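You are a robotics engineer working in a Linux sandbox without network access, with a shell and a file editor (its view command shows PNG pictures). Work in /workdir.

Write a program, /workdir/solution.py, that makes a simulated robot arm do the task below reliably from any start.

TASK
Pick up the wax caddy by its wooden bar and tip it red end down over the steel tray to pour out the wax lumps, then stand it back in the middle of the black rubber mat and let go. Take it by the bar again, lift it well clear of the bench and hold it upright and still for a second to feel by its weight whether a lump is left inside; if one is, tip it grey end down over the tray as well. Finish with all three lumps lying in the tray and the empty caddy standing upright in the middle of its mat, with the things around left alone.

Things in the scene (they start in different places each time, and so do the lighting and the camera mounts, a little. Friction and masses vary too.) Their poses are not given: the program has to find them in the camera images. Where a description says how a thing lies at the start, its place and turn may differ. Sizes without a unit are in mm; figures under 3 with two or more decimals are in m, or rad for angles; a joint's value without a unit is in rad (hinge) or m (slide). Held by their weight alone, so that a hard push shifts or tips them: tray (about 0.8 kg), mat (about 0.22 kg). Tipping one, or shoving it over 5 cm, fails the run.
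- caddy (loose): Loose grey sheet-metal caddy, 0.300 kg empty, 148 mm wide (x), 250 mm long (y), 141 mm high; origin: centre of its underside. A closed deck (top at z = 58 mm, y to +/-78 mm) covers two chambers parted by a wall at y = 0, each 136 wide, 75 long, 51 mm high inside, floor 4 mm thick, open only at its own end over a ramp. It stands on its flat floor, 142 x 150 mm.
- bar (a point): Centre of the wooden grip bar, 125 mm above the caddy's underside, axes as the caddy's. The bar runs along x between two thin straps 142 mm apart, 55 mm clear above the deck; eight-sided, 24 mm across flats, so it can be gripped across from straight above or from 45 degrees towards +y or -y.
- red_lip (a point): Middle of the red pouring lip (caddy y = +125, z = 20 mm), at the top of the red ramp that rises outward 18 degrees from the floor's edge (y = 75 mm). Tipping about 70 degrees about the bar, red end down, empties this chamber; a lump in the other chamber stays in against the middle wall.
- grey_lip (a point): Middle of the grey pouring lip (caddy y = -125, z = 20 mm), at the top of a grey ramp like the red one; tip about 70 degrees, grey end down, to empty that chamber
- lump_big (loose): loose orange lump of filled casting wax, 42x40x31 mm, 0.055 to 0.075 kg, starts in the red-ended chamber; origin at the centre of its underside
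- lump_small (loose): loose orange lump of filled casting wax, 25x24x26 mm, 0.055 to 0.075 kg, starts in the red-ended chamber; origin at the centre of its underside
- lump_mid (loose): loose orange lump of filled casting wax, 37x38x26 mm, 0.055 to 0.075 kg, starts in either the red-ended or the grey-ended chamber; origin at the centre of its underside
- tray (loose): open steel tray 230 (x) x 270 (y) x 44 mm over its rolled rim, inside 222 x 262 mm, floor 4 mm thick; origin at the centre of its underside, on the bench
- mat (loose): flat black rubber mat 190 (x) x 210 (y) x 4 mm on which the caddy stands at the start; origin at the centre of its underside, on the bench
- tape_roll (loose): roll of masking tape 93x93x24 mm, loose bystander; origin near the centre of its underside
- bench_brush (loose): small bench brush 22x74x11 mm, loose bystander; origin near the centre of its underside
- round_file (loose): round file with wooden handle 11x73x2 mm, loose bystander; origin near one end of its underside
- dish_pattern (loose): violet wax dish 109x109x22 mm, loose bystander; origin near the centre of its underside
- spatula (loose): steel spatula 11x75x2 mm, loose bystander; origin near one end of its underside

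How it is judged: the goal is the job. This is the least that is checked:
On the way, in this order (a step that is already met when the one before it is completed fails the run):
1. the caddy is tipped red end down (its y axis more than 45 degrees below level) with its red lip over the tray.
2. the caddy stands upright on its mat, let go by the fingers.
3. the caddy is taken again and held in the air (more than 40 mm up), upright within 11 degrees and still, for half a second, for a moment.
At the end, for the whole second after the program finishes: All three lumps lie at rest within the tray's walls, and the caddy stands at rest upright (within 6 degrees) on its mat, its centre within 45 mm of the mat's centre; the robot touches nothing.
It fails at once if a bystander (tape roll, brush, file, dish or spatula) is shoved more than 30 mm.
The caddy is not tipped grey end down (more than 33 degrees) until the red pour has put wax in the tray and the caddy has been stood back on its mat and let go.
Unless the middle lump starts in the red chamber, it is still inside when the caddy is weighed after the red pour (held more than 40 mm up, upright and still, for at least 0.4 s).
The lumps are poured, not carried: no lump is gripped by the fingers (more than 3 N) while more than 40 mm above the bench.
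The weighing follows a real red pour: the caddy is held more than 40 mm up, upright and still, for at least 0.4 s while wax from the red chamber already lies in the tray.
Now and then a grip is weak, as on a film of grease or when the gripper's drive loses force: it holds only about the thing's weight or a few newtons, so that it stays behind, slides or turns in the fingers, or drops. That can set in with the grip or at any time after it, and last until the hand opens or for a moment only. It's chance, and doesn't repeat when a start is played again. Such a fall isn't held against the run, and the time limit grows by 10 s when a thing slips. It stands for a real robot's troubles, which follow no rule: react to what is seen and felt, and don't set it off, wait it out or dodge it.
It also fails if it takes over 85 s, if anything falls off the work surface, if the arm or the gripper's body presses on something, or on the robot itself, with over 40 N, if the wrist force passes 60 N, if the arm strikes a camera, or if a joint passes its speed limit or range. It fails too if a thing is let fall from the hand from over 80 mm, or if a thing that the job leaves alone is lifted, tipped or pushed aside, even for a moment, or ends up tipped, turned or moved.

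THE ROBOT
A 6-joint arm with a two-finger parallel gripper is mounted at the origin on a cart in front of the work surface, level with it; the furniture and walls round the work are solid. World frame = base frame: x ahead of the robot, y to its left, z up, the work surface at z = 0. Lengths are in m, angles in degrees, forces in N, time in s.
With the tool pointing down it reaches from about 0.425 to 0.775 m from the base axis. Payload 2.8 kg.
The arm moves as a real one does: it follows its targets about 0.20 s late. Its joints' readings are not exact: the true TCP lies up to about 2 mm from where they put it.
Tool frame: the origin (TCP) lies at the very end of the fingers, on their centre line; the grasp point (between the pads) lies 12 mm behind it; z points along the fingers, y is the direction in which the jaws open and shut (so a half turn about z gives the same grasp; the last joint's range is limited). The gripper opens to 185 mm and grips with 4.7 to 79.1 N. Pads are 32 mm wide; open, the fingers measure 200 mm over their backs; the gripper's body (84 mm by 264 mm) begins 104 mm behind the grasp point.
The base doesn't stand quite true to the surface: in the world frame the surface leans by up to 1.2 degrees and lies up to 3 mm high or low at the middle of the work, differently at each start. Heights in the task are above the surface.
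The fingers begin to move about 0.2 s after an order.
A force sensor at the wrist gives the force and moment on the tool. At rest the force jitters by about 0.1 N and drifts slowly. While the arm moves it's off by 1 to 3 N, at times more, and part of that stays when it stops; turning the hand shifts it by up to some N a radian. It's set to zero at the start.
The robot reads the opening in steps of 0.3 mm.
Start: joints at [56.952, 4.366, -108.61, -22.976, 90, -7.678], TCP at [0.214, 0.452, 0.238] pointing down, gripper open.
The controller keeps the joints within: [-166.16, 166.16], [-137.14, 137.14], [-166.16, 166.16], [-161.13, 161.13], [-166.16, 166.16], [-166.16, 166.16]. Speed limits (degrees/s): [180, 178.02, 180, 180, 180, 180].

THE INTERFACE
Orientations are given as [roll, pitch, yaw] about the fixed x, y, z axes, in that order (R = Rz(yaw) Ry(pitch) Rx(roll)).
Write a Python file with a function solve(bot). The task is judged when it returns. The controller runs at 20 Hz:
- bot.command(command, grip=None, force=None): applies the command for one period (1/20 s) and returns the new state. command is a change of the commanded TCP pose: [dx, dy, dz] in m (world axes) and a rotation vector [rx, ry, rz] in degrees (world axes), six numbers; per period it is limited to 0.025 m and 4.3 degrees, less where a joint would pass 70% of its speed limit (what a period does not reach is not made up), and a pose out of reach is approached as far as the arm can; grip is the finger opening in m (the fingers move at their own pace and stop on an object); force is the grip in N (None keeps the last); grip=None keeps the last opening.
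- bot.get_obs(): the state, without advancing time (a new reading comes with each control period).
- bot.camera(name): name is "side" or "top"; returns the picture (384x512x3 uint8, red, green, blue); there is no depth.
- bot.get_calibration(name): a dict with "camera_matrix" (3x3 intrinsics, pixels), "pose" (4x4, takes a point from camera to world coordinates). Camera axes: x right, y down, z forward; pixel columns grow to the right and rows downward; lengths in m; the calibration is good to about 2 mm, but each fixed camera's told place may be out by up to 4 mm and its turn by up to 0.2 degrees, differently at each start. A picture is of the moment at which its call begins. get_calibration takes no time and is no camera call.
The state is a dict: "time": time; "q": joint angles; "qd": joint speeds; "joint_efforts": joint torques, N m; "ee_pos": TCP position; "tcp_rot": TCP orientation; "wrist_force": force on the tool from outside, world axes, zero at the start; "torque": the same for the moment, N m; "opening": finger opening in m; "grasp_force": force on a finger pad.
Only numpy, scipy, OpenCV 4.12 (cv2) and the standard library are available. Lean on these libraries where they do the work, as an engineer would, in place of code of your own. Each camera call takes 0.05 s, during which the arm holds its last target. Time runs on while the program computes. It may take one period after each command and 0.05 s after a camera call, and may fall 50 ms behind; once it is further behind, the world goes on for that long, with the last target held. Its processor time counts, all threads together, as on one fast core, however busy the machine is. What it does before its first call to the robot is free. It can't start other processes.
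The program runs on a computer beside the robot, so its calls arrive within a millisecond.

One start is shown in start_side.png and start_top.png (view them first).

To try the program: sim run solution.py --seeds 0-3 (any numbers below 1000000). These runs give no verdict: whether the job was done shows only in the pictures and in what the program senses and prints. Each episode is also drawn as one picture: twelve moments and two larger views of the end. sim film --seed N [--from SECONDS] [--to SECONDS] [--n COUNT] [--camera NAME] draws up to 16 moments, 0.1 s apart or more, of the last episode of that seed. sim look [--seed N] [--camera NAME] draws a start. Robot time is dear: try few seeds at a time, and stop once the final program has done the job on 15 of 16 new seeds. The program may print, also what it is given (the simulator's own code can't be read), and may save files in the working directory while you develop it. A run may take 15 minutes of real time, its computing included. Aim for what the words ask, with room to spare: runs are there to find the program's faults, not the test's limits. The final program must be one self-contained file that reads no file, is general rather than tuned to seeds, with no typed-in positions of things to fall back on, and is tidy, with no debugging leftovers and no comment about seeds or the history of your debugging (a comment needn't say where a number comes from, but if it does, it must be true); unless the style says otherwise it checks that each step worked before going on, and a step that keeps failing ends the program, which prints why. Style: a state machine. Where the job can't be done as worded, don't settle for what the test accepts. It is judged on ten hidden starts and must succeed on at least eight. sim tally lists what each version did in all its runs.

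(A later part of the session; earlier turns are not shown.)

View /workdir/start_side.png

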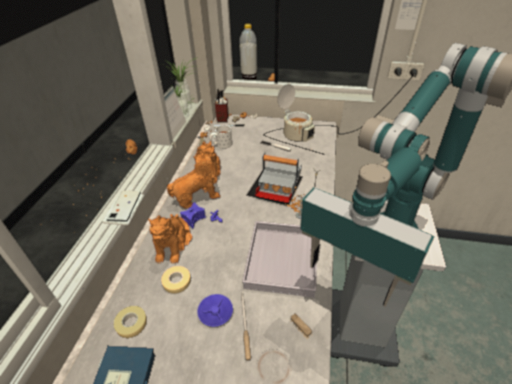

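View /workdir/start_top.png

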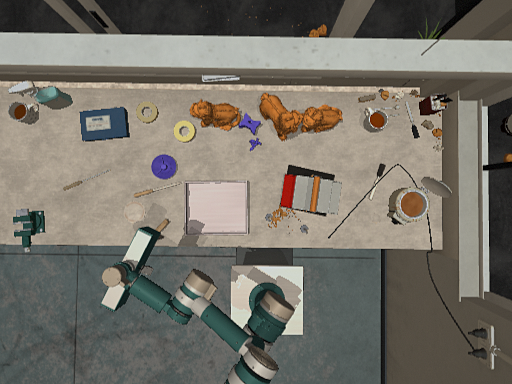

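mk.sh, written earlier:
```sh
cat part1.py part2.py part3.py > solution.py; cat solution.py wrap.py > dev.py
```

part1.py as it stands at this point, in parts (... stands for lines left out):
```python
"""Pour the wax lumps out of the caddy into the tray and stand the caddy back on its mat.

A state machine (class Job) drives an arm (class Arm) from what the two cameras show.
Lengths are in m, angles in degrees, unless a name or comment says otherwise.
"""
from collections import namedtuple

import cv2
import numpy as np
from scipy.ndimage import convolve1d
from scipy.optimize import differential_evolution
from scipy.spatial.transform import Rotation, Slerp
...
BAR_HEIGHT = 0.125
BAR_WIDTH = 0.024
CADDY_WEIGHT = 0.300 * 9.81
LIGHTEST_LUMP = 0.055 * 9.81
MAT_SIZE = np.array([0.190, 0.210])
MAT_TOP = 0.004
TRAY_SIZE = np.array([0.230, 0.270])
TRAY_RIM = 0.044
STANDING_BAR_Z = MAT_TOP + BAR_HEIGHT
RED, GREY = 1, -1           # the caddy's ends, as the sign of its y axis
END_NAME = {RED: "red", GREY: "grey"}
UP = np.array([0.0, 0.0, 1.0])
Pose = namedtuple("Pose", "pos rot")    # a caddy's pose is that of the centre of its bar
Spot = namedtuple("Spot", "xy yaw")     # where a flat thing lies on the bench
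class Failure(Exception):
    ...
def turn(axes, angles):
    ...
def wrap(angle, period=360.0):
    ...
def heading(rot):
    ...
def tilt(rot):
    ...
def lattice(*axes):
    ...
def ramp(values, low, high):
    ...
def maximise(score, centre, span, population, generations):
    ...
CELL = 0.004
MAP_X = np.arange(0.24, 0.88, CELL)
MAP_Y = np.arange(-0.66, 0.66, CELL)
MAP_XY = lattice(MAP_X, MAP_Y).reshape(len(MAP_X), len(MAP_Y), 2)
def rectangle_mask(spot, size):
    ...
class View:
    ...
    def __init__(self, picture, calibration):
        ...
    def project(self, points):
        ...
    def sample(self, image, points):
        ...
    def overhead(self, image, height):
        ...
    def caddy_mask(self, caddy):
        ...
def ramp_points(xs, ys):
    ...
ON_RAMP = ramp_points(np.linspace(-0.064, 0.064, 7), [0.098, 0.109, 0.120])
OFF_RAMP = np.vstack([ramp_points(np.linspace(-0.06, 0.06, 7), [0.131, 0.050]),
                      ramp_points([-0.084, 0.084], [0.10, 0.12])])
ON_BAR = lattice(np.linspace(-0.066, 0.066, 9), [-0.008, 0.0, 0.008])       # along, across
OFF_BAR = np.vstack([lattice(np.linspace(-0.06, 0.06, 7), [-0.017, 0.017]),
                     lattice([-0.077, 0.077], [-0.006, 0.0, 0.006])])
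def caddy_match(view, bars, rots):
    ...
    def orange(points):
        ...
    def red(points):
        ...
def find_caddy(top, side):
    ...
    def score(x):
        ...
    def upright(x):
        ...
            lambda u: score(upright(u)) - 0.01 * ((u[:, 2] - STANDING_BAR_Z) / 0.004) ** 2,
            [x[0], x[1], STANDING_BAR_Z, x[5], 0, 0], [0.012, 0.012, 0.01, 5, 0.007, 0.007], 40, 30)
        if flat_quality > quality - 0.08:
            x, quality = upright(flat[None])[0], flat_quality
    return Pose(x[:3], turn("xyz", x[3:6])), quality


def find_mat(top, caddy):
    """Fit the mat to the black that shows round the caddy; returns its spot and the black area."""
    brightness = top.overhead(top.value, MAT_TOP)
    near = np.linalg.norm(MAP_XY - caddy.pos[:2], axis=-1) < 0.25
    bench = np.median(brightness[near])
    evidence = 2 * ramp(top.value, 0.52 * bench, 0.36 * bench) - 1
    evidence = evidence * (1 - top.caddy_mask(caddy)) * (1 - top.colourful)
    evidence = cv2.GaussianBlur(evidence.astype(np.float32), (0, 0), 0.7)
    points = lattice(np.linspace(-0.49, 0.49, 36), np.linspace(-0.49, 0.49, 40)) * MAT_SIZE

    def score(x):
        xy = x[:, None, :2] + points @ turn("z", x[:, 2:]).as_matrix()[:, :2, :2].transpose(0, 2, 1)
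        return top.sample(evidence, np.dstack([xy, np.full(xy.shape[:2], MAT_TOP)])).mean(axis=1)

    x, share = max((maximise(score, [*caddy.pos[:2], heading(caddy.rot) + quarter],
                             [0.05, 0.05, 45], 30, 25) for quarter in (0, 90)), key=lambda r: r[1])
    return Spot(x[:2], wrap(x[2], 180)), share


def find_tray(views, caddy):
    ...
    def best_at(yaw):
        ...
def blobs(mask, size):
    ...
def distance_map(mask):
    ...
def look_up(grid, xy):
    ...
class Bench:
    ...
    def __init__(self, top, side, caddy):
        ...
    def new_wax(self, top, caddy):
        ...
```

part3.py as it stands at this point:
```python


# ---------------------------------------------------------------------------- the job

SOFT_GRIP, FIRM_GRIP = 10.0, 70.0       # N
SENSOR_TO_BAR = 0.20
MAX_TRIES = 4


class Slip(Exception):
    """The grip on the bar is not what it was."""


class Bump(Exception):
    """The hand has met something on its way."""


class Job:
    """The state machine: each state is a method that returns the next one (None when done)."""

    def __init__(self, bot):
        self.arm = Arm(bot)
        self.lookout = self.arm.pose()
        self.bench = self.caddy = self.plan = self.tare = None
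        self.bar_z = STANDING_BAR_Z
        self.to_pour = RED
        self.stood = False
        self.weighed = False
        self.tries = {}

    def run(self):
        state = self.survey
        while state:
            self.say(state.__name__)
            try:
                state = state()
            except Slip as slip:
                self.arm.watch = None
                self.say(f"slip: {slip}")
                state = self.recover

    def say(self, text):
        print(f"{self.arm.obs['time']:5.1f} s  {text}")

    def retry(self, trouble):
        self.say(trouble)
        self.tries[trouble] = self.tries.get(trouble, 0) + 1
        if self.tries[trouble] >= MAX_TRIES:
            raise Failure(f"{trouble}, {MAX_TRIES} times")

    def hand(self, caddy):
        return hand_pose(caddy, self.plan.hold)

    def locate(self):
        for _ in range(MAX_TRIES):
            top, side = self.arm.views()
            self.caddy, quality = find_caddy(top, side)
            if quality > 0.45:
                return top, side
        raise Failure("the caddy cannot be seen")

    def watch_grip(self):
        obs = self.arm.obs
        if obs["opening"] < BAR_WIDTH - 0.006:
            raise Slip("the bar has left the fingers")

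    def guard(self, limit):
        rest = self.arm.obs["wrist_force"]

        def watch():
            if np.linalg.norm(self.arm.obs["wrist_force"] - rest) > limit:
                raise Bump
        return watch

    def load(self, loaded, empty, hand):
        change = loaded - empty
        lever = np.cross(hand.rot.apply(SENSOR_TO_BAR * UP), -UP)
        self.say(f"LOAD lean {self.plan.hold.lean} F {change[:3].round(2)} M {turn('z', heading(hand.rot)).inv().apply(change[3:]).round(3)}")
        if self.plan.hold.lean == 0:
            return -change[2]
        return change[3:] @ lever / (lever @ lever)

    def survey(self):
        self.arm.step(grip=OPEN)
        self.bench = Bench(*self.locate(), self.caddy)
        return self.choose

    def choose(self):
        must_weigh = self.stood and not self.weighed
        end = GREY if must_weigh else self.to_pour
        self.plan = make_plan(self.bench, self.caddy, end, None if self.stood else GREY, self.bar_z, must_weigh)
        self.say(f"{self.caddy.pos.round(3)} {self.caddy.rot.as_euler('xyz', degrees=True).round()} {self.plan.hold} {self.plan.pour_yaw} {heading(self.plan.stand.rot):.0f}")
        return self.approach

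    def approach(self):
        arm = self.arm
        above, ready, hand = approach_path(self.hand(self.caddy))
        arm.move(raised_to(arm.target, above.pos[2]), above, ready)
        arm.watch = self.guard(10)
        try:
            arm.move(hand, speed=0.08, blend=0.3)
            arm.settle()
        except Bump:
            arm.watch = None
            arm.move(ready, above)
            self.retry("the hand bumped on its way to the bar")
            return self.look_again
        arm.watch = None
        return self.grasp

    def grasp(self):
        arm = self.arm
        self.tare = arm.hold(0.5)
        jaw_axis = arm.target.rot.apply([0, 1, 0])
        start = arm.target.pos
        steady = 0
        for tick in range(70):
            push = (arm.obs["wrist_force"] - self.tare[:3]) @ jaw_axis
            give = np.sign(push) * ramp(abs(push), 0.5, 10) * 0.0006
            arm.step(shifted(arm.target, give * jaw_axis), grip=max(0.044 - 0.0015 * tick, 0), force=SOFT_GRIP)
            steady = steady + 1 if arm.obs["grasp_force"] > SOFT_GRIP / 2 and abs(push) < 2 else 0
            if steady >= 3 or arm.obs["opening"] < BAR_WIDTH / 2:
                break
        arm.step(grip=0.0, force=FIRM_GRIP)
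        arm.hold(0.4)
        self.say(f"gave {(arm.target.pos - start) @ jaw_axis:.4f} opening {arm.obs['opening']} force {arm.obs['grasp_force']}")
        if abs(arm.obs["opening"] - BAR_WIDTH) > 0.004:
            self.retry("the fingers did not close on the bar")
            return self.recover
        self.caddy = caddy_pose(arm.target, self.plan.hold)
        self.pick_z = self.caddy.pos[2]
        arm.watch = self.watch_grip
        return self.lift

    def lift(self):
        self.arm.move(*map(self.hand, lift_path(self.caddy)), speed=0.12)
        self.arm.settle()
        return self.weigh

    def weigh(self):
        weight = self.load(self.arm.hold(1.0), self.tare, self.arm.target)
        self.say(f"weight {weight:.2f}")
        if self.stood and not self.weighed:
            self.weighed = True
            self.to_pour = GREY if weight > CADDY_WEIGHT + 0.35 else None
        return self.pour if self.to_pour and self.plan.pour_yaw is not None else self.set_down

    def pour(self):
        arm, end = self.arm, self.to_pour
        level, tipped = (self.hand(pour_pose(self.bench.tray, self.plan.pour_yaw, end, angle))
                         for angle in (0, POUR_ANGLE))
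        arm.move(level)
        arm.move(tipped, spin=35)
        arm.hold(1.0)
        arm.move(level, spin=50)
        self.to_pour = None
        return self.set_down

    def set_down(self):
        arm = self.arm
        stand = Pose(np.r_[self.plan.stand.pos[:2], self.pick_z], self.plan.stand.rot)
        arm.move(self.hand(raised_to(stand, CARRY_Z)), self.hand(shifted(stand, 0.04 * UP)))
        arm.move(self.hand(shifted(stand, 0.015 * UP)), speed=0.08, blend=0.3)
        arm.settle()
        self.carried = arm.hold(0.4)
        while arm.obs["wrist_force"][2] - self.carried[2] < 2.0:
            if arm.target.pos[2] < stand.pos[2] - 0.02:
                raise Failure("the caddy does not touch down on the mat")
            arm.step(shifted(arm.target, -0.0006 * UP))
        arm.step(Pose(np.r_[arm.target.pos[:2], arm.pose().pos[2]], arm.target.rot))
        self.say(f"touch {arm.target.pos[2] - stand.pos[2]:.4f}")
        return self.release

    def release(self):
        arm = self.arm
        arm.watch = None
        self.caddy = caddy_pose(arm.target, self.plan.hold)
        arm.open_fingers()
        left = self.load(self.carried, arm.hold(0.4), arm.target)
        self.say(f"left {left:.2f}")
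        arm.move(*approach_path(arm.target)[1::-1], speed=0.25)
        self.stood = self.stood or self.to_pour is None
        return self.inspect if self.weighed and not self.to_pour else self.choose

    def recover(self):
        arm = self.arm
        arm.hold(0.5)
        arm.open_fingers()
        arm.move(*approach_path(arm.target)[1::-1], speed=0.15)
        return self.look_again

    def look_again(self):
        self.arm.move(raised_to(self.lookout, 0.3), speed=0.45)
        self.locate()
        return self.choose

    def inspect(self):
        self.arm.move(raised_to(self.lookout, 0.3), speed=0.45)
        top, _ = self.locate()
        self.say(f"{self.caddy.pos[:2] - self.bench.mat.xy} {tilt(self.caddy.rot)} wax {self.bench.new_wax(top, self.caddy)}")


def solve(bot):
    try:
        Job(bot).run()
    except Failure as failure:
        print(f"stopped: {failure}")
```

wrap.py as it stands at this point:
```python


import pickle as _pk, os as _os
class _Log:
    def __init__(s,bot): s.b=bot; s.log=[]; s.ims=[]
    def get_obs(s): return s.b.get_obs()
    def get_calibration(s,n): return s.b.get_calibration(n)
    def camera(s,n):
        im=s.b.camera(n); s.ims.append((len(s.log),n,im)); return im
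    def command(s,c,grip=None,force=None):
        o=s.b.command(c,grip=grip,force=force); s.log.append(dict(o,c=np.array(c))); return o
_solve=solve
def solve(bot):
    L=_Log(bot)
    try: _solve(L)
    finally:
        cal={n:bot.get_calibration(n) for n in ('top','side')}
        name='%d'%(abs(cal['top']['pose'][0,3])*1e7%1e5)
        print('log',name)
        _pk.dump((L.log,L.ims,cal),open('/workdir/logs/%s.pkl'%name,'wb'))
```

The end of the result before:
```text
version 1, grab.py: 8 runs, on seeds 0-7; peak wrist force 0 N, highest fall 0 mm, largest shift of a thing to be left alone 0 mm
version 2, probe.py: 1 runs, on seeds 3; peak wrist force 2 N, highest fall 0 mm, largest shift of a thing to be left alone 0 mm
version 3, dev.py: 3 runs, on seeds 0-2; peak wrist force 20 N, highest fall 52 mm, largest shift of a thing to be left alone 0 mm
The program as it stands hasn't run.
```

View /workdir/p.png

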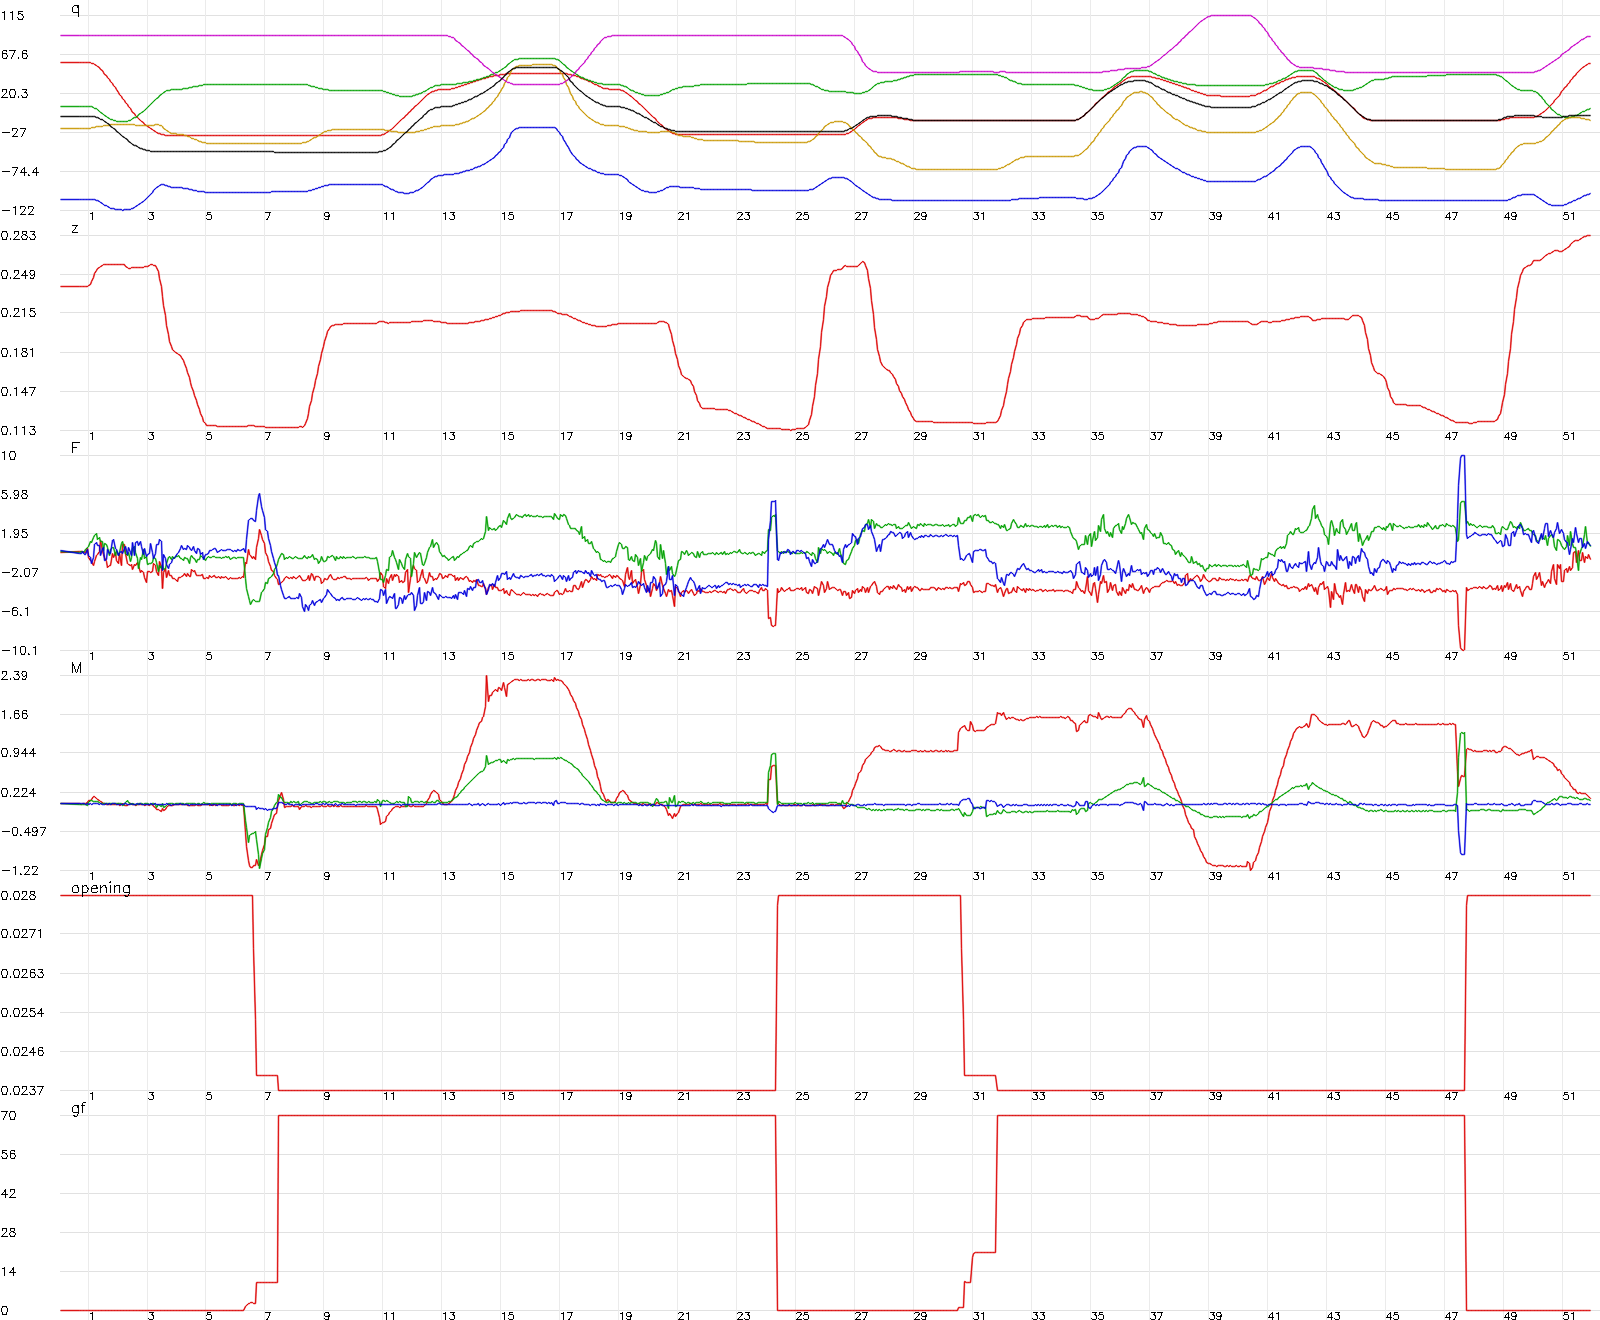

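```bash
cd /workdir; python3 - <<'E'
import pickle,numpy as np
np.set_printoptions(precision=2,suppress=True,linewidth=160)
def show(n,a,b):
    log=pickle.load(open(f'logs/{n}.pkl','rb'))[0]
    print(n)
    for l in log:
        if a<=l['time']<=b: print('%.2f'%l['time'],l['ee_pos']*1000,l['wrist_force'],l['torque'],'%.1f %.1f'%(l['opening']*1000,l['grasp_force']))
show(17597,27.9,29.4);show(17597,42.4,43.3);show(3611,30.4,31.8)
log=pickle.load(open(f'logs/21517.pkl','rb'))[0]
t=max(log,key=lambda l:np.linalg.norm(l['wrist_force']))['time'];show(21517,t-.6,t+.5)
E
```

```text
17597
27.93 [574.95 209.5  121.08] [ 4.07 -4.   -0.66] [ 0.88 -0.02  0.05] 34.3 0.0
27.98 [574.97 209.5  121.1 ] [ 4.06 -4.   -0.79] [ 0.88 -0.03  0.06] 32.8 0.0
28.03 [574.97 209.5  121.11] [ 4.18 -3.88 -0.58] [ 0.87 -0.02  0.06] 31.2 0.0
28.08 [574.96 209.48 121.11] [ 4.35 -3.95 -0.84] [ 0.88 -0.02  0.06] 30.0 0.0
28.13 [574.97 209.51 121.13] [ 4.1  -3.89 -0.74] [ 0.88 -0.03  0.06] 28.4 0.0
28.18 [574.96 209.47 121.09] [ 4.2  -3.97 -0.77] [ 0.88 -0.02  0.05] 26.8 0.0
28.23 [574.96 209.48 121.1 ] [ 4.22 -4.   -0.84] [ 0.88 -0.02  0.06] 25.3 0.0
28.28 [575.2  209.26 121.38] [ 4.09 -3.98  0.03] [ 0.83 -0.18  0.02] 24.0 10.0
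28.33 [575.23 209.24 121.41] [ 4.37 -4.05 -1.03] [ 0.93 -0.13  0.02] 24.0 10.0
28.38 [575.2  209.25 121.36] [ 4.24 -4.04 -0.98] [ 0.95 -0.11  0.01] 24.0 10.0
28.43 [575.24 209.25 121.43] [ 4.28 -4.73 -0.18] [ 0.72 -0.22  0.05] 23.7 70.0
28.48 [575.25 209.23 121.43] [ 4.42 -4.67 -0.42] [ 0.84 -0.2   0.05] 23.7 70.0
28.53 [575.25 209.22 121.43] [ 4.51 -4.7  -0.31] [ 0.8  -0.2   0.07] 23.7 70.0
28.58 [575.24 209.2  121.42] [ 4.54 -4.71 -0.42] [ 0.77 -0.22  0.07] 23.7 70.0
28.63 [575.24 209.21 121.42] [ 4.52 -4.78 -0.35] [ 0.78 -0.21  0.07] 23.7 70.0
28.68 [575.24 209.23 121.44] [ 4.38 -4.76 -0.42] [ 0.79 -0.22  0.06] 23.7 70.0
28.73 [575.24 209.24 121.44] [ 4.49 -4.7  -0.45] [ 0.79 -0.21  0.05] 23.7 70.0
28.78 [575.24 209.21 121.42] [ 4.44 -4.77 -0.35] [ 0.78 -0.22  0.08] 23.7 70.0
28.83 [575.25 209.23 121.43] [ 4.55 -4.72 -0.42] [ 0.78 -0.21  0.07] 23.7 70.0
28.88 [575.25 209.23 121.44] [ 4.54 -4.87 -0.32] [ 0.77 -0.22  0.08] 23.7 70.0
28.93 [575.24 209.22 121.45] [ 4.43 -4.78 -0.42] [ 0.79 -0.22  0.07] 23.7 70.0
28.98 [575.25 209.22 121.43] [ 4.5  -4.73 -0.37] [ 0.78 -0.21  0.05] 23.7 70.0
29.03 [575.24 209.23 121.43] [ 4.46 -4.85 -0.33] [ 0.78 -0.21  0.06] 23.7 70.0
29.08 [575.24 209.22 121.42] [ 4.4  -4.78 -0.31] [ 0.8  -0.22  0.06] 23.7 70.0
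29.13 [575.2  209.26 121.48] [ 4.53 -3.91 -3.5 ] [ 1.43 -0.15  0.11] 23.7 70.0
29.18 [575.22 209.27 121.71] [ 3.89 -4.18 -4.91] [1.51 0.08 0.03] 23.7 70.0
29.23 [575.06 209.21 122.32] [ 4.95 -3.85 -4.4 ] [ 1.53 -0.07  0.14] 23.7 70.0
29.28 [573.94 208.55 122.99] [ 3.59 -4.23 -5.29] [1.56 0.06 0.05] 23.7 70.0
29.33 [572.99 207.99 124.67] [ 3.67 -4.21 -5.32] [ 1.59  0.14 -0.  ] 23.7 70.0
29.38 [572.96 207.93 128.  ] [ 3.66 -4.43 -5.52] [1.59 0.09 0.02] 23.7 70.0
17597
42.43 [574.94 209.48 130.53] [ 4.23 -4.04 -3.54] [1.39 0.02 0.05] 23.7 70.0
42.48 [574.95 209.53 129.96] [ 4.28 -4.24 -3.59] [1.39 0.02 0.04] 23.7 70.0
42.53 [574.96 209.5  129.36] [ 3.9  -4.06 -3.57] [1.39 0.02 0.07] 23.7 70.0
42.58 [574.94 209.51 128.76] [ 4.07 -4.1  -3.43] [1.38 0.01 0.05] 23.7 70.0
42.63 [574.94 209.5  128.17] [ 4.22 -4.13 -3.48] [1.38 0.02 0.05] 23.7 70.0
42.68 [574.95 209.52 127.57] [ 4.28 -3.93 -3.41] [1.35 0.04 0.03] 23.7 70.0
42.73 [575.08 209.49 127.21] [ 1.89 -6.69  2.97] [ 0.    0.22 -0.34] 23.7 70.0
42.78 [575.32 209.61 127.07] [ 1.64 -6.7   4.35] [-0.17  0.29 -0.39] 23.7 70.0
42.83 [575.37 209.65 126.99] [ 1.04 -7.37  5.32] [-0.41  0.32 -0.46] 23.7 70.0
42.88 [575.38 209.62 127.01] [ 1.12 -7.18  5.39] [-0.41  0.31 -0.45] 23.7 70.0
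42.93 [575.38 209.64 127.  ] [ 1.05 -7.    5.45] [-0.4   0.33 -0.44] 23.7 70.0
42.98 [575.35 209.63 126.97] [ 1.18 -7.13  5.55] [-0.4   0.32 -0.44] 23.7 70.0
43.03 [575.3  209.66 126.88] [ 4.18 -3.73 -0.71] [ 0.9  -0.02  0.05] 27.8 0.0
43.08 [575.3  209.7  126.89] [ 3.77 -3.89 -1.15] [0.91 0.   0.03] 35.3 0.0
43.13 [575.31 209.68 126.89] [ 4.04 -3.83 -0.46] [ 0.88 -0.02  0.05] 44.0 0.0
43.18 [575.24 209.64 126.88] [ 4.25 -3.73 -0.15] [ 0.85 -0.04  0.06] 53.0 0.0
43.23 [574.95 209.49 126.71] [ 4.12 -3.98 -0.38] [ 0.87 -0.03  0.05] 62.4 0.0
43.28 [574.78 209.38 126.66] [ 4.14 -4.16 -0.59] [ 0.86 -0.03  0.06] 70.2 0.0
3611
30.43 [ 566.68 -267.16  119.79] [-3.67  2.59  1.6 ] [ 0.98 -0.1  -0.  ] 32.8 0.0
30.48 [ 566.67 -267.17  119.78] [-3.69  2.87  1.74] [ 0.98 -0.1  -0.01] 31.2 0.0
30.52 [ 566.69 -267.11  119.74] [-4.06  3.56  0.69] [ 1.33 -0.08 -0.02] 30.0 0.8
30.57 [ 566.76 -266.87  119.42] [-3.27  2.98 -0.73] [ 1.4  -0.14  0.05] 28.4 1.0
30.62 [ 566.72 -266.87  119.3 ] [-3.4   2.91 -0.71] [ 1.41 -0.17  0.06] 26.8 1.0
30.68 [ 566.72 -266.87  119.22] [-3.2   2.97 -0.9 ] [ 1.44 -0.23  0.09] 25.3 1.0
30.73 [ 566.69 -266.83  119.11] [-3.5   3.23 -0.76] [ 1.45 -0.16  0.08] 24.0 10.1
30.77 [ 566.7  -266.85  119.11] [-3.37  3.27 -0.41] [ 1.38 -0.2   0.09] 24.0 10.0
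30.82 [ 566.7  -266.84  119.12] [-3.02  3.51 -0.3 ] [ 1.37 -0.21  0.11] 24.0 10.0
30.88 [ 566.71 -266.86  119.14] [-3.07  3.5  -0.15] [ 1.36 -0.22  0.1 ] 24.0 10.0
30.93 [ 566.69 -266.83  119.09] [-3.33  3.77 -0.49] [ 1.52 -0.2   0.04] 24.0 10.0
30.98 [ 566.67 -266.85  119.05] [-3.65  3.16 -1.14] [ 1.46 -0.14 -0.01] 24.0 18.9
31.02 [ 566.69 -266.84  119.03] [-4.23  3.76  0.03] [ 1.36 -0.05 -0.08] 24.0 20.4
31.07 [ 566.67 -266.85  119.03] [-4.09  3.82  0.19] [ 1.34 -0.06 -0.07] 24.0 20.6
31.12 [ 566.67 -266.83  118.99] [-4.09  3.74  0.19] [ 1.36 -0.06 -0.07] 24.0 20.6
31.18 [ 566.67 -266.84  119.02] [-4.09  3.83  0.19] [ 1.35 -0.07 -0.06] 24.0 20.6
31.23 [ 566.68 -266.85  119.03] [-3.99  3.69  0.27] [ 1.36 -0.06 -0.08] 24.0 20.6
31.27 [ 566.67 -266.85  119.03] [-4.09  3.5   0.24] [ 1.35 -0.05 -0.08] 24.0 20.6
31.32 [ 566.66 -266.86  118.99] [-4.16  3.79  0.2 ] [ 1.36 -0.07 -0.07] 24.0 20.6
31.38 [ 566.68 -266.83  119.02] [-4.12  3.67  0.14] [ 1.36 -0.06 -0.06] 24.0 20.6
31.43 [ 566.66 -266.86  119.01] [-4.08  3.74  0.25] [ 1.37 -0.07 -0.08] 24.0 20.6
31.48 [ 566.65 -266.91  119.08] [-3.28  3.29 -0.51] [ 1.41 -0.22  0.06] 24.0 20.6
31.52 [ 566.62 -266.92  119.07] [-3.3   3.24 -0.81] [ 1.43 -0.21  0.07] 24.0 20.6
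31.57 [ 566.61 -266.97  119.12] [-3.38  3.05 -1.01] [ 1.44 -0.2   0.06] 24.0 20.6
31.62 [ 566.61 -267.    119.16] [-3.42  3.04 -1.01] [ 1.46 -0.2   0.07] 24.0 20.6
31.68 [ 566.59 -267.04  119.19] [-3.48  3.1  -1.18] [ 1.48 -0.19  0.05] 24.0 20.6
31.73 [ 566.58 -267.06  119.21] [-3.61  2.94 -1.05] [ 1.48 -0.18  0.05] 24.0 20.6
31.77 [ 566.52 -267.05  119.47] [-3.37  2.92 -1.24] [ 1.49 -0.19  0.03] 24.0 20.6
21517
28.42 [511.8  110.35 113.96] [-1.34  0.06  0.94] [ 0.93 -0.33 -0.01] 54.6 0.0
28.47 [511.82 110.36 113.96] [-1.45 -0.06  0.79] [ 0.93 -0.33 -0.  ] 45.9 0.0
28.52 [511.79 110.34 113.95] [-1.33 -0.03  0.89] [ 0.93 -0.34 -0.01] 40.9 0.0
28.57 [511.79 110.35 113.95] [-1.45 -0.03  0.93] [ 0.92 -0.33 -0.  ] 38.1 0.0
28.62 [511.81 110.35 113.96] [-1.3   0.03  0.93] [ 0.94 -0.32 -0.  ] 36.2 0.0
28.67 [511.8  110.35 113.96] [-1.36  0.14  0.9 ] [ 0.93 -0.34 -0.  ] 34.3 0.0
28.72 [511.81 110.35 113.98] [-1.31 -0.04  0.82] [ 0.92 -0.34 -0.02] 32.8 0.0
28.77 [511.8  110.33 113.97] [-1.39  0.09  1.03] [ 0.94 -0.34 -0.01] 31.2 0.0
28.82 [511.81 110.35 113.96] [-1.34  0.08  0.82] [ 0.93 -0.33 -0.01] 30.0 0.0
28.87 [511.81 110.33 113.96] [-1.23  0.03  0.89] [ 0.93 -0.33 -0.  ] 28.4 0.0
28.92 [511.92 110.11 114.16] [-9.71 -3.21 11.86] [-1.43  1.57 -1.26] 26.8 6.0
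28.97 [512.36 109.77 114.73] [-0.64  0.67  1.14] [ 0.89 -0.36  0.03] 25.6 0.4
29.02 [512.49 109.32 115.19] [-14.92  -6.11  18.68] [-3.02  2.79 -1.89] 24.0 9.9
29.07 [512.52 109.35 115.26] [-0.76  1.06 -0.41] [ 1.22 -0.59  0.04] 24.0 10.0
29.12 [512.47 109.35 115.22] [-1.22  2.2   1.23] [ 1.15 -0.38 -0.08] 24.0 10.0
29.17 [512.48 109.35 115.23] [-0.38  1.88  1.72] [ 1.05 -0.54  0.05] 24.0 10.0
29.22 [512.49 109.36 115.24] [0.21 1.34 1.78] [ 0.98 -0.6   0.14] 24.0 10.0
29.27 [512.49 109.35 115.27] [-1.65  0.44  4.22] [ 0.4  -0.21 -0.09] 23.4 69.9
29.32 [512.48 109.33 115.26] [-1.32 -0.15  4.49] [ 0.26 -0.26 -0.02] 23.4 69.9
29.37 [512.5  109.35 115.27] [-1.12 -0.38  4.68] [ 0.19 -0.29  0.03] 23.4 69.9
29.42 [512.46 109.34 115.23] [ 0.42 -0.12  5.37] [ 0.11 -0.52  0.28] 23.4 69.9
29.47 [512.46 109.37 115.24] [ 1.85 -1.18  3.64] [ 0.23 -0.82  0.54] 23.4 69.9
29.52 [512.47 109.37 115.25] [ 2.33 -1.29  3.74] [ 0.16 -0.91  0.64] 23.4 69.9
```

```bash
cd /workdir; python3 - <<'E'
s=open('part1.py').read()
s=s.replace('''def find_mat(top''','''def turn_in_fingers(views, caddy):
    """By how many eighths of a turn about its bar the held caddy is seen to be off this pose."""
    angles = np.arange(-60, 61, 5)
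    rots = (caddy.rot * turn("x", angles[:, None])).as_matrix()
    points = caddy.pos + ON_RAMP @ rots.transpose(0, 2, 1)
    seen = sum(view.sample(view.red, points).mean(axis=1) for view in views)
    return round(angles[np.argmax(seen)] / 45) if seen.max() > 0.2 else 0


def find_mat(top''')
open('part1.py','w').write(s)
E
cat > part3.py <<'E'


# ---------------------------------------------------------------------------- the job

SOFT_GRIP, FIRM_GRIP, WEAK_GRIP = 10.0, 70.0, 15.0      # N
SENSOR_TO_BAR = 0.24                # along the fingers, from the wrist's force sensor
ONE_LUMP = 0.6 * LIGHTEST_LUMP      # N over the empty caddy: from here on a lump is inside
SEVERAL_LUMPS = 2.3 * LIGHTEST_LUMP
CENTRED = 0.025                     # the caddy is in the middle of its mat within this distance
MAX_TRIES = 4


class Dropped(Exception):
    """The bar has left the fingers."""


class Loosened(Exception):
    """The bar is still between the fingers, but they are not holding it fast."""


class Bumped(Exception):
    """The open hand has met something on its way."""


class Job:
    """The state machine. Each state is a method that returns the next one, or None when done.

    survey -> choose -> approach -> grasp -> lift -> weigh -> [pour] -> set_down -> release
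    -> choose ... -> inspect. A loosened grip leads to steady, a dropped caddy to back_off.
    """

    def __init__(self, bot):
        self.arm = Arm(bot)
        self.lookout = raised_to(self.arm.pose(), TRAVEL_Z)     # out of both cameras' way
        self.bench = None
        self.caddy = None           # where the caddy last stood
        self.bar_z = None           # height of its bar when it stands on the mat
        self.plan = None
        self.tare = None            # wrist reading just before the fingers closed
        self.carried = None         # wrist reading just before the caddy touched down
        self.grip_width = None
        self.disturbed = False      # the caddy may not be where the hand has it
        self.to_pour = RED          # the end that is to go down next, if any
        self.poured = None          # the end that went down, until its result has been checked
        self.red_done = False       # wax has been poured and the caddy stood back on its mat
        self.weighed = False        # the caddy has been taken again and weighed since then
        self.troubles = Counter()

    def run(self):
        state = self.survey
        while state:
            try:
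                state = state()
            except Dropped:
                self.trouble("the caddy slipped out of the fingers")
                state = self.back_off
            except Loosened:
                self.trouble("the grip on the bar loosened")
                state = self.steady

    # Helpers

    def say(self, text):
        print(f"{self.arm.obs['time']:5.1f} s  {text}")

    def trouble(self, text):
        self.say(text)
        self.troubles[text] += 1
        if self.troubles[text] >= MAX_TRIES:
            raise Failure(f"{text} ({MAX_TRIES} times)")

    def hand(self, caddy):
        return hand_pose(caddy, self.plan.hold)

    def held_caddy(self):
        return caddy_pose(self.arm.target, self.plan.hold)

    def locate(self):
        for _ in range(MAX_TRIES):
            top, side = self.arm.views()
            self.caddy, quality = find_caddy(top, side)
            if quality > 0.45:
                self.disturbed = False
                return top, side
            self.arm.hold(0.3)
        raise Failure("the caddy cannot be seen")

    def go_to_lookout(self):
        height = max(TRAVEL_Z, self.arm.target.pos[2])
        self.arm.move(raised_to(self.arm.target, height), self.lookout, speed=0.5)
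        self.arm.hold(0.2)

    def watch_for_drop(self):
        if self.arm.obs["opening"] < BAR_WIDTH - 0.005:
            raise Dropped

    def watch_grip(self):
        """The eight-sided bar cannot turn in the fingers without prising them apart."""
        self.watch_for_drop()
        obs = self.arm.obs
        if obs["grasp_force"] < WEAK_GRIP or obs["opening"] > self.grip_width + 0.0008:
            raise Loosened

    def wax_weight(self, loaded, empty):
        """Weight over that of the empty caddy, from two wrist readings with the hand turned alike.

        The moment is far steadier than the force, so it is used whenever the hand leans.
        """
        change = loaded - empty
        if self.plan.hold.lean == 0:
            return -change[2] - CADDY_WEIGHT
        lever = np.cross(self.arm.target.rot.apply(SENSOR_TO_BAR * UP), -UP)
        return change[3:] @ lever / (lever @ lever) - CADDY_WEIGHT

    def check_pour(self, wax_left):
        """The caddy is back on its mat after a pour: decide whether it has to be tipped again."""
        self.say(f"after the {END_NAME[self.poured]} pour, {wax_left:+.2f} N over the empty weight")
        if not self.red_done:
            self.red_done = wax_left < SEVERAL_LUMPS
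            if not self.red_done:
                self.trouble("the red pour left most of the wax inside")
                self.to_pour = RED
        elif wax_left > (ONE_LUMP if self.plan.hold.lean else LIGHTEST_LUMP):
            self.trouble("a lump is still inside")
            self.to_pour = -self.poured
        self.poured = None

    # States

    def survey(self):
        self.arm.step(grip=OPEN)
        top, side = self.locate()
        self.bench = Bench(top, side, self.caddy)
        self.bar_z = self.caddy.pos[2]
        return self.choose

    def choose(self):
        """Plan the next hold. For the weighing it is the one that a grey pour would need."""
        end = GREY if self.red_done and not self.weighed else self.to_pour
        self.plan = make_plan(self.bench, self.caddy, end, None if self.red_done else GREY,
                              self.bar_z, must_lean=self.red_done)
        return self.approach

    def approach(self):
        arm = self.arm
        above, ready, hand = approach_path(self.hand(self.caddy))
        arm.move(raised_to(arm.target, above.pos[2]), above, ready, speed=0.45, spin=80)
        arm.hold(0.15)
        rest = arm.obs["wrist_force"]

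        def watch_for_bump():
            if np.linalg.norm(arm.obs["wrist_force"] - rest) > 8:
                raise Bumped

        arm.watch = watch_for_bump
        try:
            arm.move(hand, speed=0.08, blend=0.3)
            arm.settle()
        except Bumped:
            arm.watch = None
            arm.step(arm.pose())
            self.trouble("the hand bumped on its way to the bar")
            return self.back_off
        arm.watch = None
        return self.grasp

    def grasp(self):
        """Close softly, giving way to whichever finger touches first, then squeeze."""
        arm = self.arm
        self.tare = arm.hold(0.5)
        jaw_axis = arm.target.rot.apply([0, 1, 0])
        balanced = 0
        for tick in range(60):
            push = (arm.obs["wrist_force"] - self.tare[:3]) @ jaw_axis
            give = 0.0006 * np.sign(push) * ramp(abs(push), 0.5, 10)
            arm.step(shifted(arm.target, give * jaw_axis),
                     grip=max(0.044 - 0.0015 * tick, 0), force=SOFT_GRIP)
            closed = arm.obs["opening"] < BAR_WIDTH + 0.003 and arm.obs["grasp_force"] > 0.5
            balanced = balanced + 1 if closed and abs(push) < 2.5 else 0
            if balanced >= 4 or arm.obs["opening"] < BAR_WIDTH / 2:
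                break
        arm.step(grip=0.0, force=FIRM_GRIP)
        arm.hold(0.4)
        self.grip_width = arm.obs["opening"]
        if abs(self.grip_width - BAR_WIDTH) > 0.0015:
            self.trouble("the fingers did not close on the bar's flats")
            arm.open_fingers()
            return self.back_off
        if arm.obs["grasp_force"] < WEAK_GRIP:
            self.trouble("the grip is too weak to lift with")
            arm.open_fingers()
            return self.grasp
        self.caddy = self.held_caddy()
        arm.watch = self.watch_grip
        return self.lift

    def lift(self):
        self.arm.move(*map(self.hand, lift_path(self.caddy)), speed=0.12)
        self.arm.settle()
        return self.weigh

    def weigh(self):
        """Feel that the caddy came along and, after the red pour, whether a lump is left in it."""
        deciding = self.red_done and not self.weighed and self.plan.hold.lean and tilt(self.caddy.rot) < 2
        wax = self.wax_weight(self.arm.hold(1.2 if deciding else 0.2), self.tare)
        if tilt(self.caddy.rot) < 2 and wax < -CADDY_WEIGHT / 2:
            raise Dropped
        if deciding:
            self.weighed = True
            self.to_pour = GREY if wax > ONE_LUMP else None
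            self.say(f"weighed {wax:+.2f} N over the empty weight: "
                     + ("a lump is left" if self.to_pour else "it is empty"))
        return self.pour if self.to_pour and self.plan.pour_yaw is not None else self.set_down

    def pour(self):
        arm, end = self.arm, self.to_pour
        level, tipped = (self.hand(pour_pose(self.bench.tray, self.plan.pour_yaw, end, angle))
                         for angle in (0, POUR_ANGLE))
        self.say(f"pouring {END_NAME[end]} end down")
        arm.move(level)
        arm.move(tipped, spin=40)
        arm.settle()
        arm.hold(0.7)
        self.to_pour, self.poured = None, end
        arm.move(level, spin=60)
        return self.set_down

    def set_down(self):
        """Carry the caddy to its place and lower it until the wrist feels it stand."""
        arm, stand, held = self.arm, self.plan.stand, self.held_caddy()
        if np.linalg.norm(held.pos[:2] - stand.pos[:2]) > 0.005 or (held.rot * stand.rot.inv()).magnitude() > 0.05:
            arm.move(self.hand(raised_to(held, CARRY_Z)), self.hand(raised_to(stand, CARRY_Z)))
        arm.move(self.hand(shifted(stand, 0.025 * UP)), speed=0.15, blend=0.4)
        arm.settle()
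        self.carried = arm.hold(0.4)
        arm.watch = self.watch_for_drop
        while arm.obs["wrist_force"][2] - self.carried[2] < 2.0:
            if arm.target.pos[2] < stand.pos[2] - 0.02:
                self.trouble("the caddy did not touch down where expected")
                break
            arm.step(shifted(arm.target, -0.0008 * UP))
        arm.step(Pose(np.r_[arm.target.pos[:2], arm.pose().pos[2]], arm.target.rot))
        self.disturbed |= abs(arm.target.pos[2] - stand.pos[2]) > 0.008
        return self.release

    def release(self):
        arm = self.arm
        arm.watch = None
        arm.open_fingers()
        wax_left = self.wax_weight(self.carried, arm.hold(0.4))
        above, ready, _ = approach_path(arm.target)
        arm.move(ready, above, speed=0.3, blend=0.4)
        self.caddy = self.plan.stand
        if self.poured and np.linalg.norm(self.caddy.pos[:2] - self.bench.mat.xy) < CENTRED:
            self.check_pour(wax_left)
        if self.weighed and not self.to_pour and not self.poured:
            return self.inspect
        return self.look_again if self.disturbed else self.choose

    def steady(self):
        """The grip loosened: see how the caddy sits now, level it, and carry on or take it anew."""
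        arm, before = self.arm, self.plan.hold
        arm.watch = self.watch_for_drop
        self.disturbed = True
        held = self.held_caddy()
        if np.linalg.norm(held.pos[:2] - self.caddy.pos[:2]) < 0.005 and tilt(self.caddy.rot) < 2:
            self.plan = self.plan._replace(stand=self.caddy)        # only just lifted: put it back
            return self.set_down

        # Within half an eighth of a turn of level, neither end is low enough to pour.
        level = Pose(held.pos, turn("z", heading(held.rot)))
        tip = (level.rot.inv() * held.rot).as_rotvec(degrees=True)[0]
        arm.move(self.hand(Pose(held.pos, level.rot * turn("x", np.clip(tip, -22, 22)))), spin=70, blend=0.3)
        for _ in range(2):
            arm.hold(0.25)
            eighths = turn_in_fingers(arm.views(), self.held_caddy())
            lean = np.clip(self.plan.hold.lean - 45 * eighths, -45, 45)
            self.plan = self.plan._replace(hold=Hold(lean, before.flip))
            arm.move(self.hand(level), spin=70, blend=0.3)

        firm = arm.obs["grasp_force"] > WEAK_GRIP and abs(arm.obs["opening"] - self.grip_width) < 0.0008
        if firm:
            arm.watch = self.watch_grip
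        if firm and self.plan.hold == before and self.to_pour and self.plan.pour_yaw is not None:
            return self.pour
        cost, stand = best_stand(self.bench, self.plan.hold, level, self.bar_z,
                                 self.to_pour or (None if self.weighed else GREY))
        if np.isinf(cost):
            raise Failure("the caddy has turned in the fingers and cannot be brought to its mat")
        self.plan = self.plan._replace(stand=stand)
        return self.set_down

    def back_off(self):
        """Draw the empty hand away from the caddy."""
        arm = self.arm
        arm.watch = None
        above, ready, _ = approach_path(arm.target)
        arm.move(ready, above, speed=0.25, blend=0.4)
        arm.step(grip=OPEN)
        return self.look_again

    def look_again(self):
        self.go_to_lookout()
        self.locate()
        return self.inspect if self.weighed and not self.to_pour and not self.poured else self.choose

    def inspect(self):
        self.go_to_lookout()
        top, _ = self.locate()
        offset = np.linalg.norm(self.caddy.pos[:2] - self.bench.mat.xy)
        if offset > CENTRED or tilt(self.caddy.rot) > 5:
            self.trouble("the caddy is not standing in the middle of its mat")
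            return self.choose
        in_tray, spilt = self.bench.new_wax(top, self.caddy)
        if spilt > 0 or in_tray == 0:
            raise Failure("the caddy is empty, but not all of the wax is seen in the tray")
        self.say(f"done: the empty caddy stands {1000 * offset:.0f} mm from the middle of its mat")
        return None


def solve(bot):
    try:
        Job(bot).run()
    except Failure as failure:
        print(f"stopped: {failure}")
E
sed -i 's/^from collections import namedtuple/from collections import Counter, namedtuple/' part1.py
cat > wrap.py <<'E'


import pickle as _pk
_INJ=None
class _Log:
    def __init__(s,bot): s.b=bot; s.log=[]; s.ims=[]; s.t0=None; s.g=None; s.f=None; s.n=0; s.state=''; s.ts=0; s.cnt={}
    def get_obs(s): return s.b.get_obs()
    def get_calibration(s,n): return s.b.get_calibration(n)
    def camera(s,n):
        im=s.b.camera(n); s.ims.append((len(s.log),n,im)); return im
    def command(s,c,grip=None,force=None):
        if grip is not None: s.g=grip
        if force is not None: s.f=force
        grip,force=s.g,s.f
        t=s.log[-1]['time'] if s.log else 0
        if _INJ:
            st,k,dt,dur,kind=_INJ
            if s.t0 is None and s.state==st and s.cnt[st]==k and t-s.ts>=dt: s.t0=t; print('INJECT',_INJ,t)
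            if s.t0 is not None and t-s.t0<dur and s.g==0:
                if kind=='weak': force=4.7
                else: grip=kind
        o=s.b.command(c,grip=grip,force=force); s.log.append(dict(o,c=np.array(c),state=s.state)); return o
_solve=solve
def solve(bot):
    L=_Log(bot)
    def deco(n):
        f=getattr(Job,n)
        def g(self):
            L.state=n; L.ts=self.arm.obs['time']; L.cnt[n]=L.cnt.get(n,0)+1
            r=f(self)
            if n=='choose': self.say(f"  caddy {self.caddy.pos.round(3)} {self.caddy.rot.as_euler('xyz', degrees=True).round()} lean {self.plan.hold.lean} flip {self.plan.hold.flip} pour {self.plan.pour_yaw and round(self.plan.pour_yaw)} stand {heading(self.plan.stand.rot):.0f}")
            if n=='set_down': self.say(f"  touch {self.arm.target.pos[2]-self.plan.stand.pos[2]:.4f}")
            if n=='steady': self.say(f"  steady {self.plan.hold} -> {r.__name__}")
            return r
        g.__name__=n; setattr(Job,n,g)
    if not hasattr(Job,'_d'):
        Job._d=1
        for n in 'survey choose approach grasp lift weigh pour set_down release steady back_off look_again inspect'.split(): deco(n)
    try: _solve(L)
    finally:
        cal={n:bot.get_calibration(n) for n in ('top','side')}
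        name='%d'%(abs(cal['top']['pose'][0,3])*1e7%1e5)
        print('log',name)
        _pk.dump((L.log,L.ims,cal),open('/workdir/logs/%s.pkl'%name,'wb'))
E
sh mk.sh; sim run dev.py --seeds 3-8
```

```text
seed 3: ran (45.84 s, 0.99 s of it while the program computed)
  peaks (forces smoothed over 0.04 s; joint_speed as a share of its limit): {'wrist_N': 18.94, 'joint_speed': 0.46}
  printed:
      0.1 s    caddy [ 0.562 -0.214  0.129] [ 0.  0. -1.] lean 45 flip 0 pour 17 stand -4
      7.5 s  the grip is too weak to lift with
     13.9 s  pouring red end down
     26.3 s    touch 0.0017
     28.2 s  after the red pour, -0.01 N over the empty weight
     28.2 s    caddy [ 0.574 -0.208  0.129] [ 0.  0. -4.] lean -45 flip 0 pour 17 stand -4
     36.7 s  weighed -0.02 N over the empty weight: it is empty
     40.2 s    touch -0.0004
     44.4 s  done: the empty caddy stands 4 mm from the middle of its mat
    log 7856
seed 4: ran (49.53 s, 0.78 s of it while the program computed)
  peaks (forces smoothed over 0.04 s; joint_speed as a share of its limit): {'wrist_N': 11.43, 'joint_speed': 0.44}
  printed:
      0.1 s    caddy [0.486 0.293 0.131] [ 0.  0. -1.] lean 45 flip 0 pour -8 stand 15
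      8.3 s  pouring red end down
     21.1 s    touch 0.0007
     23.0 s  after the red pour, +0.57 N over the empty weight
     23.0 s    caddy [0.482 0.277 0.131] [ 0.  0. 15.] lean -45 flip 0 pour -8 stand 1
     31.5 s  weighed +0.72 N over the empty weight: a lump is left
     31.5 s  pouring grey end down
     44.0 s    touch 0.0009
     46.0 s  after the grey pour, -0.07 N over the empty weight
     48.0 s  done: the empty caddy stands 3 mm from the middle of its mat
    log 42993
seed 5: ran (42.53 s, 0.83 s of it while the program computed)
  peaks (forces smoothed over 0.04 s; joint_speed as a share of its limit): {'wrist_N': 18.21, 'joint_speed': 0.44}
  printed:
      0.1 s    caddy [0.488 0.3   0.133] [ 0.  0. 36.] lean 45 flip 0 pour -10 stand 31
      8.2 s  pouring red end down
     22.4 s    touch 0.0025
     24.3 s  after the red pour, -0.06 N over the empty weight
     24.3 s    caddy [0.499 0.29  0.133] [ 0.  0. 31.] lean -45 flip 0 pour -17 stand 31
     33.9 s  weighed -0.19 N over the empty weight: it is empty
     37.4 s    touch -0.0017
     41.1 s  done: the empty caddy stands 7 mm from the middle of its mat
    log 96314
seed 6: ran (45.17 s, 0.97 s of it while the program computed)
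  peaks (forces smoothed over 0.04 s; joint_speed as a share of its limit): {'wrist_N': 30.28, 'joint_speed': 0.39}
  printed:
      0.1 s    caddy [0.447 0.263 0.131] [ 0.  0. -7.] lean 0 flip 0 pour -34 stand 2
      8.2 s  pouring red end down
      9.5 s  the grip on the bar loosened
     11.4 s    steady Hold(lean=np.int64(0), flip=0) -> pour
     11.4 s  pouring red end down
     23.3 s    touch 0.0067
     25.1 s  after the red pour, -0.31 N over the empty weight
     26.9 s    caddy [0.437 0.262 0.131] [0. 0. 2.] lean -45 flip 0 pour -6 stand -5
     35.5 s  weighed +0.01 N over the empty weight: it is empty
     39.6 s    touch 0.0024
     43.7 s  done: the empty caddy stands 2 mm from the middle of its mat
    log 12418
seed 7: ran (40.13 s, 0.73 s of it while the program computed)
  peaks (forces smoothed over 0.04 s; joint_speed as a share of its limit): {'wrist_N': 14.91, 'joint_speed': 0.49}
  printed:
      0.1 s    caddy [ 0.512 -0.179  0.129] [ 0.  0. -6.] lean 45 flip 0 pour 0 stand -14
      8.8 s  pouring red end down
     20.6 s    touch 0.0019
     22.6 s  after the red pour, -0.11 N over the empty weight
     22.6 s    caddy [ 0.503 -0.159  0.129] [  0.   0. -14.] lean -45 flip 0 pour 0 stand -14
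     30.9 s  weighed +0.05 N over the empty weight: it is empty
     34.5 s    touch 0.0006
     38.6 s  done: the empty caddy stands 4 mm from the middle of its mat
    log 732
seed 8: stopped at 70.81 s: the force at the wrist passed 60 N (70.81 s, 1.07 s of it while the program computed)
  peaks (forces smoothed over 0.04 s; joint_speed as a share of its limit): {'wrist_N': 60.57, 'joint_speed': 0.5}
  printed:
      0.1 s    caddy [ 0.495 -0.14   0.133] [ 0.  0. 36.] lean 0 flip 0 pour 0.0 stand -10
      8.6 s  pouring red end down
      9.5 s  the grip on the bar loosened
     12.0 s    steady Hold(lean=np.int64(45), flip=0) -> set_down
     16.6 s    touch 0.0009
     20.9 s    caddy [ 0.498 -0.159  0.132] [ 0.  0. 25.] lean 0 flip 0 pour 0 stand -10
     28.9 s  pouring red end down
     29.9 s  the grip on the bar loosened
     32.4 s    steady Hold(lean=np.int64(45), flip=0) -> set_down
     37.1 s    touch -0.0014
     41.5 s    caddy [ 0.497 -0.157  0.133] [ 0.  0. 26.] lean 0 flip 0 pour 0.0 stand -10
     49.5 s  pouring red end down
     50.5 s  the grip on the bar loosened
     53.0 s    steady Hold(lean=np.int64(45), flip=0) -> set_down
     57.4 s    touch 0.0034
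     61.7 s    caddy [ 0.485 -0.149  0.132] [ 0.  0. 25.] lean 45 flip 0 pour 14 stand -10
     69.9 s  pouring red end down
seed 3 drawn, picture: /workdir/pics/film_18_3.png
seed 4 drawn, picture: /workdir/pics/film_18_4.png
seed 5 drawn, picture: /workdir/pics/film_18_5.png
seed 6 drawn, picture: /workdir/pics/film_18_6.png
seed 7 drawn, picture: /workdir/pics/film_18_7.png
seed 8 drawn, picture: /workdir/pics/film_18_8.png
6 run
```

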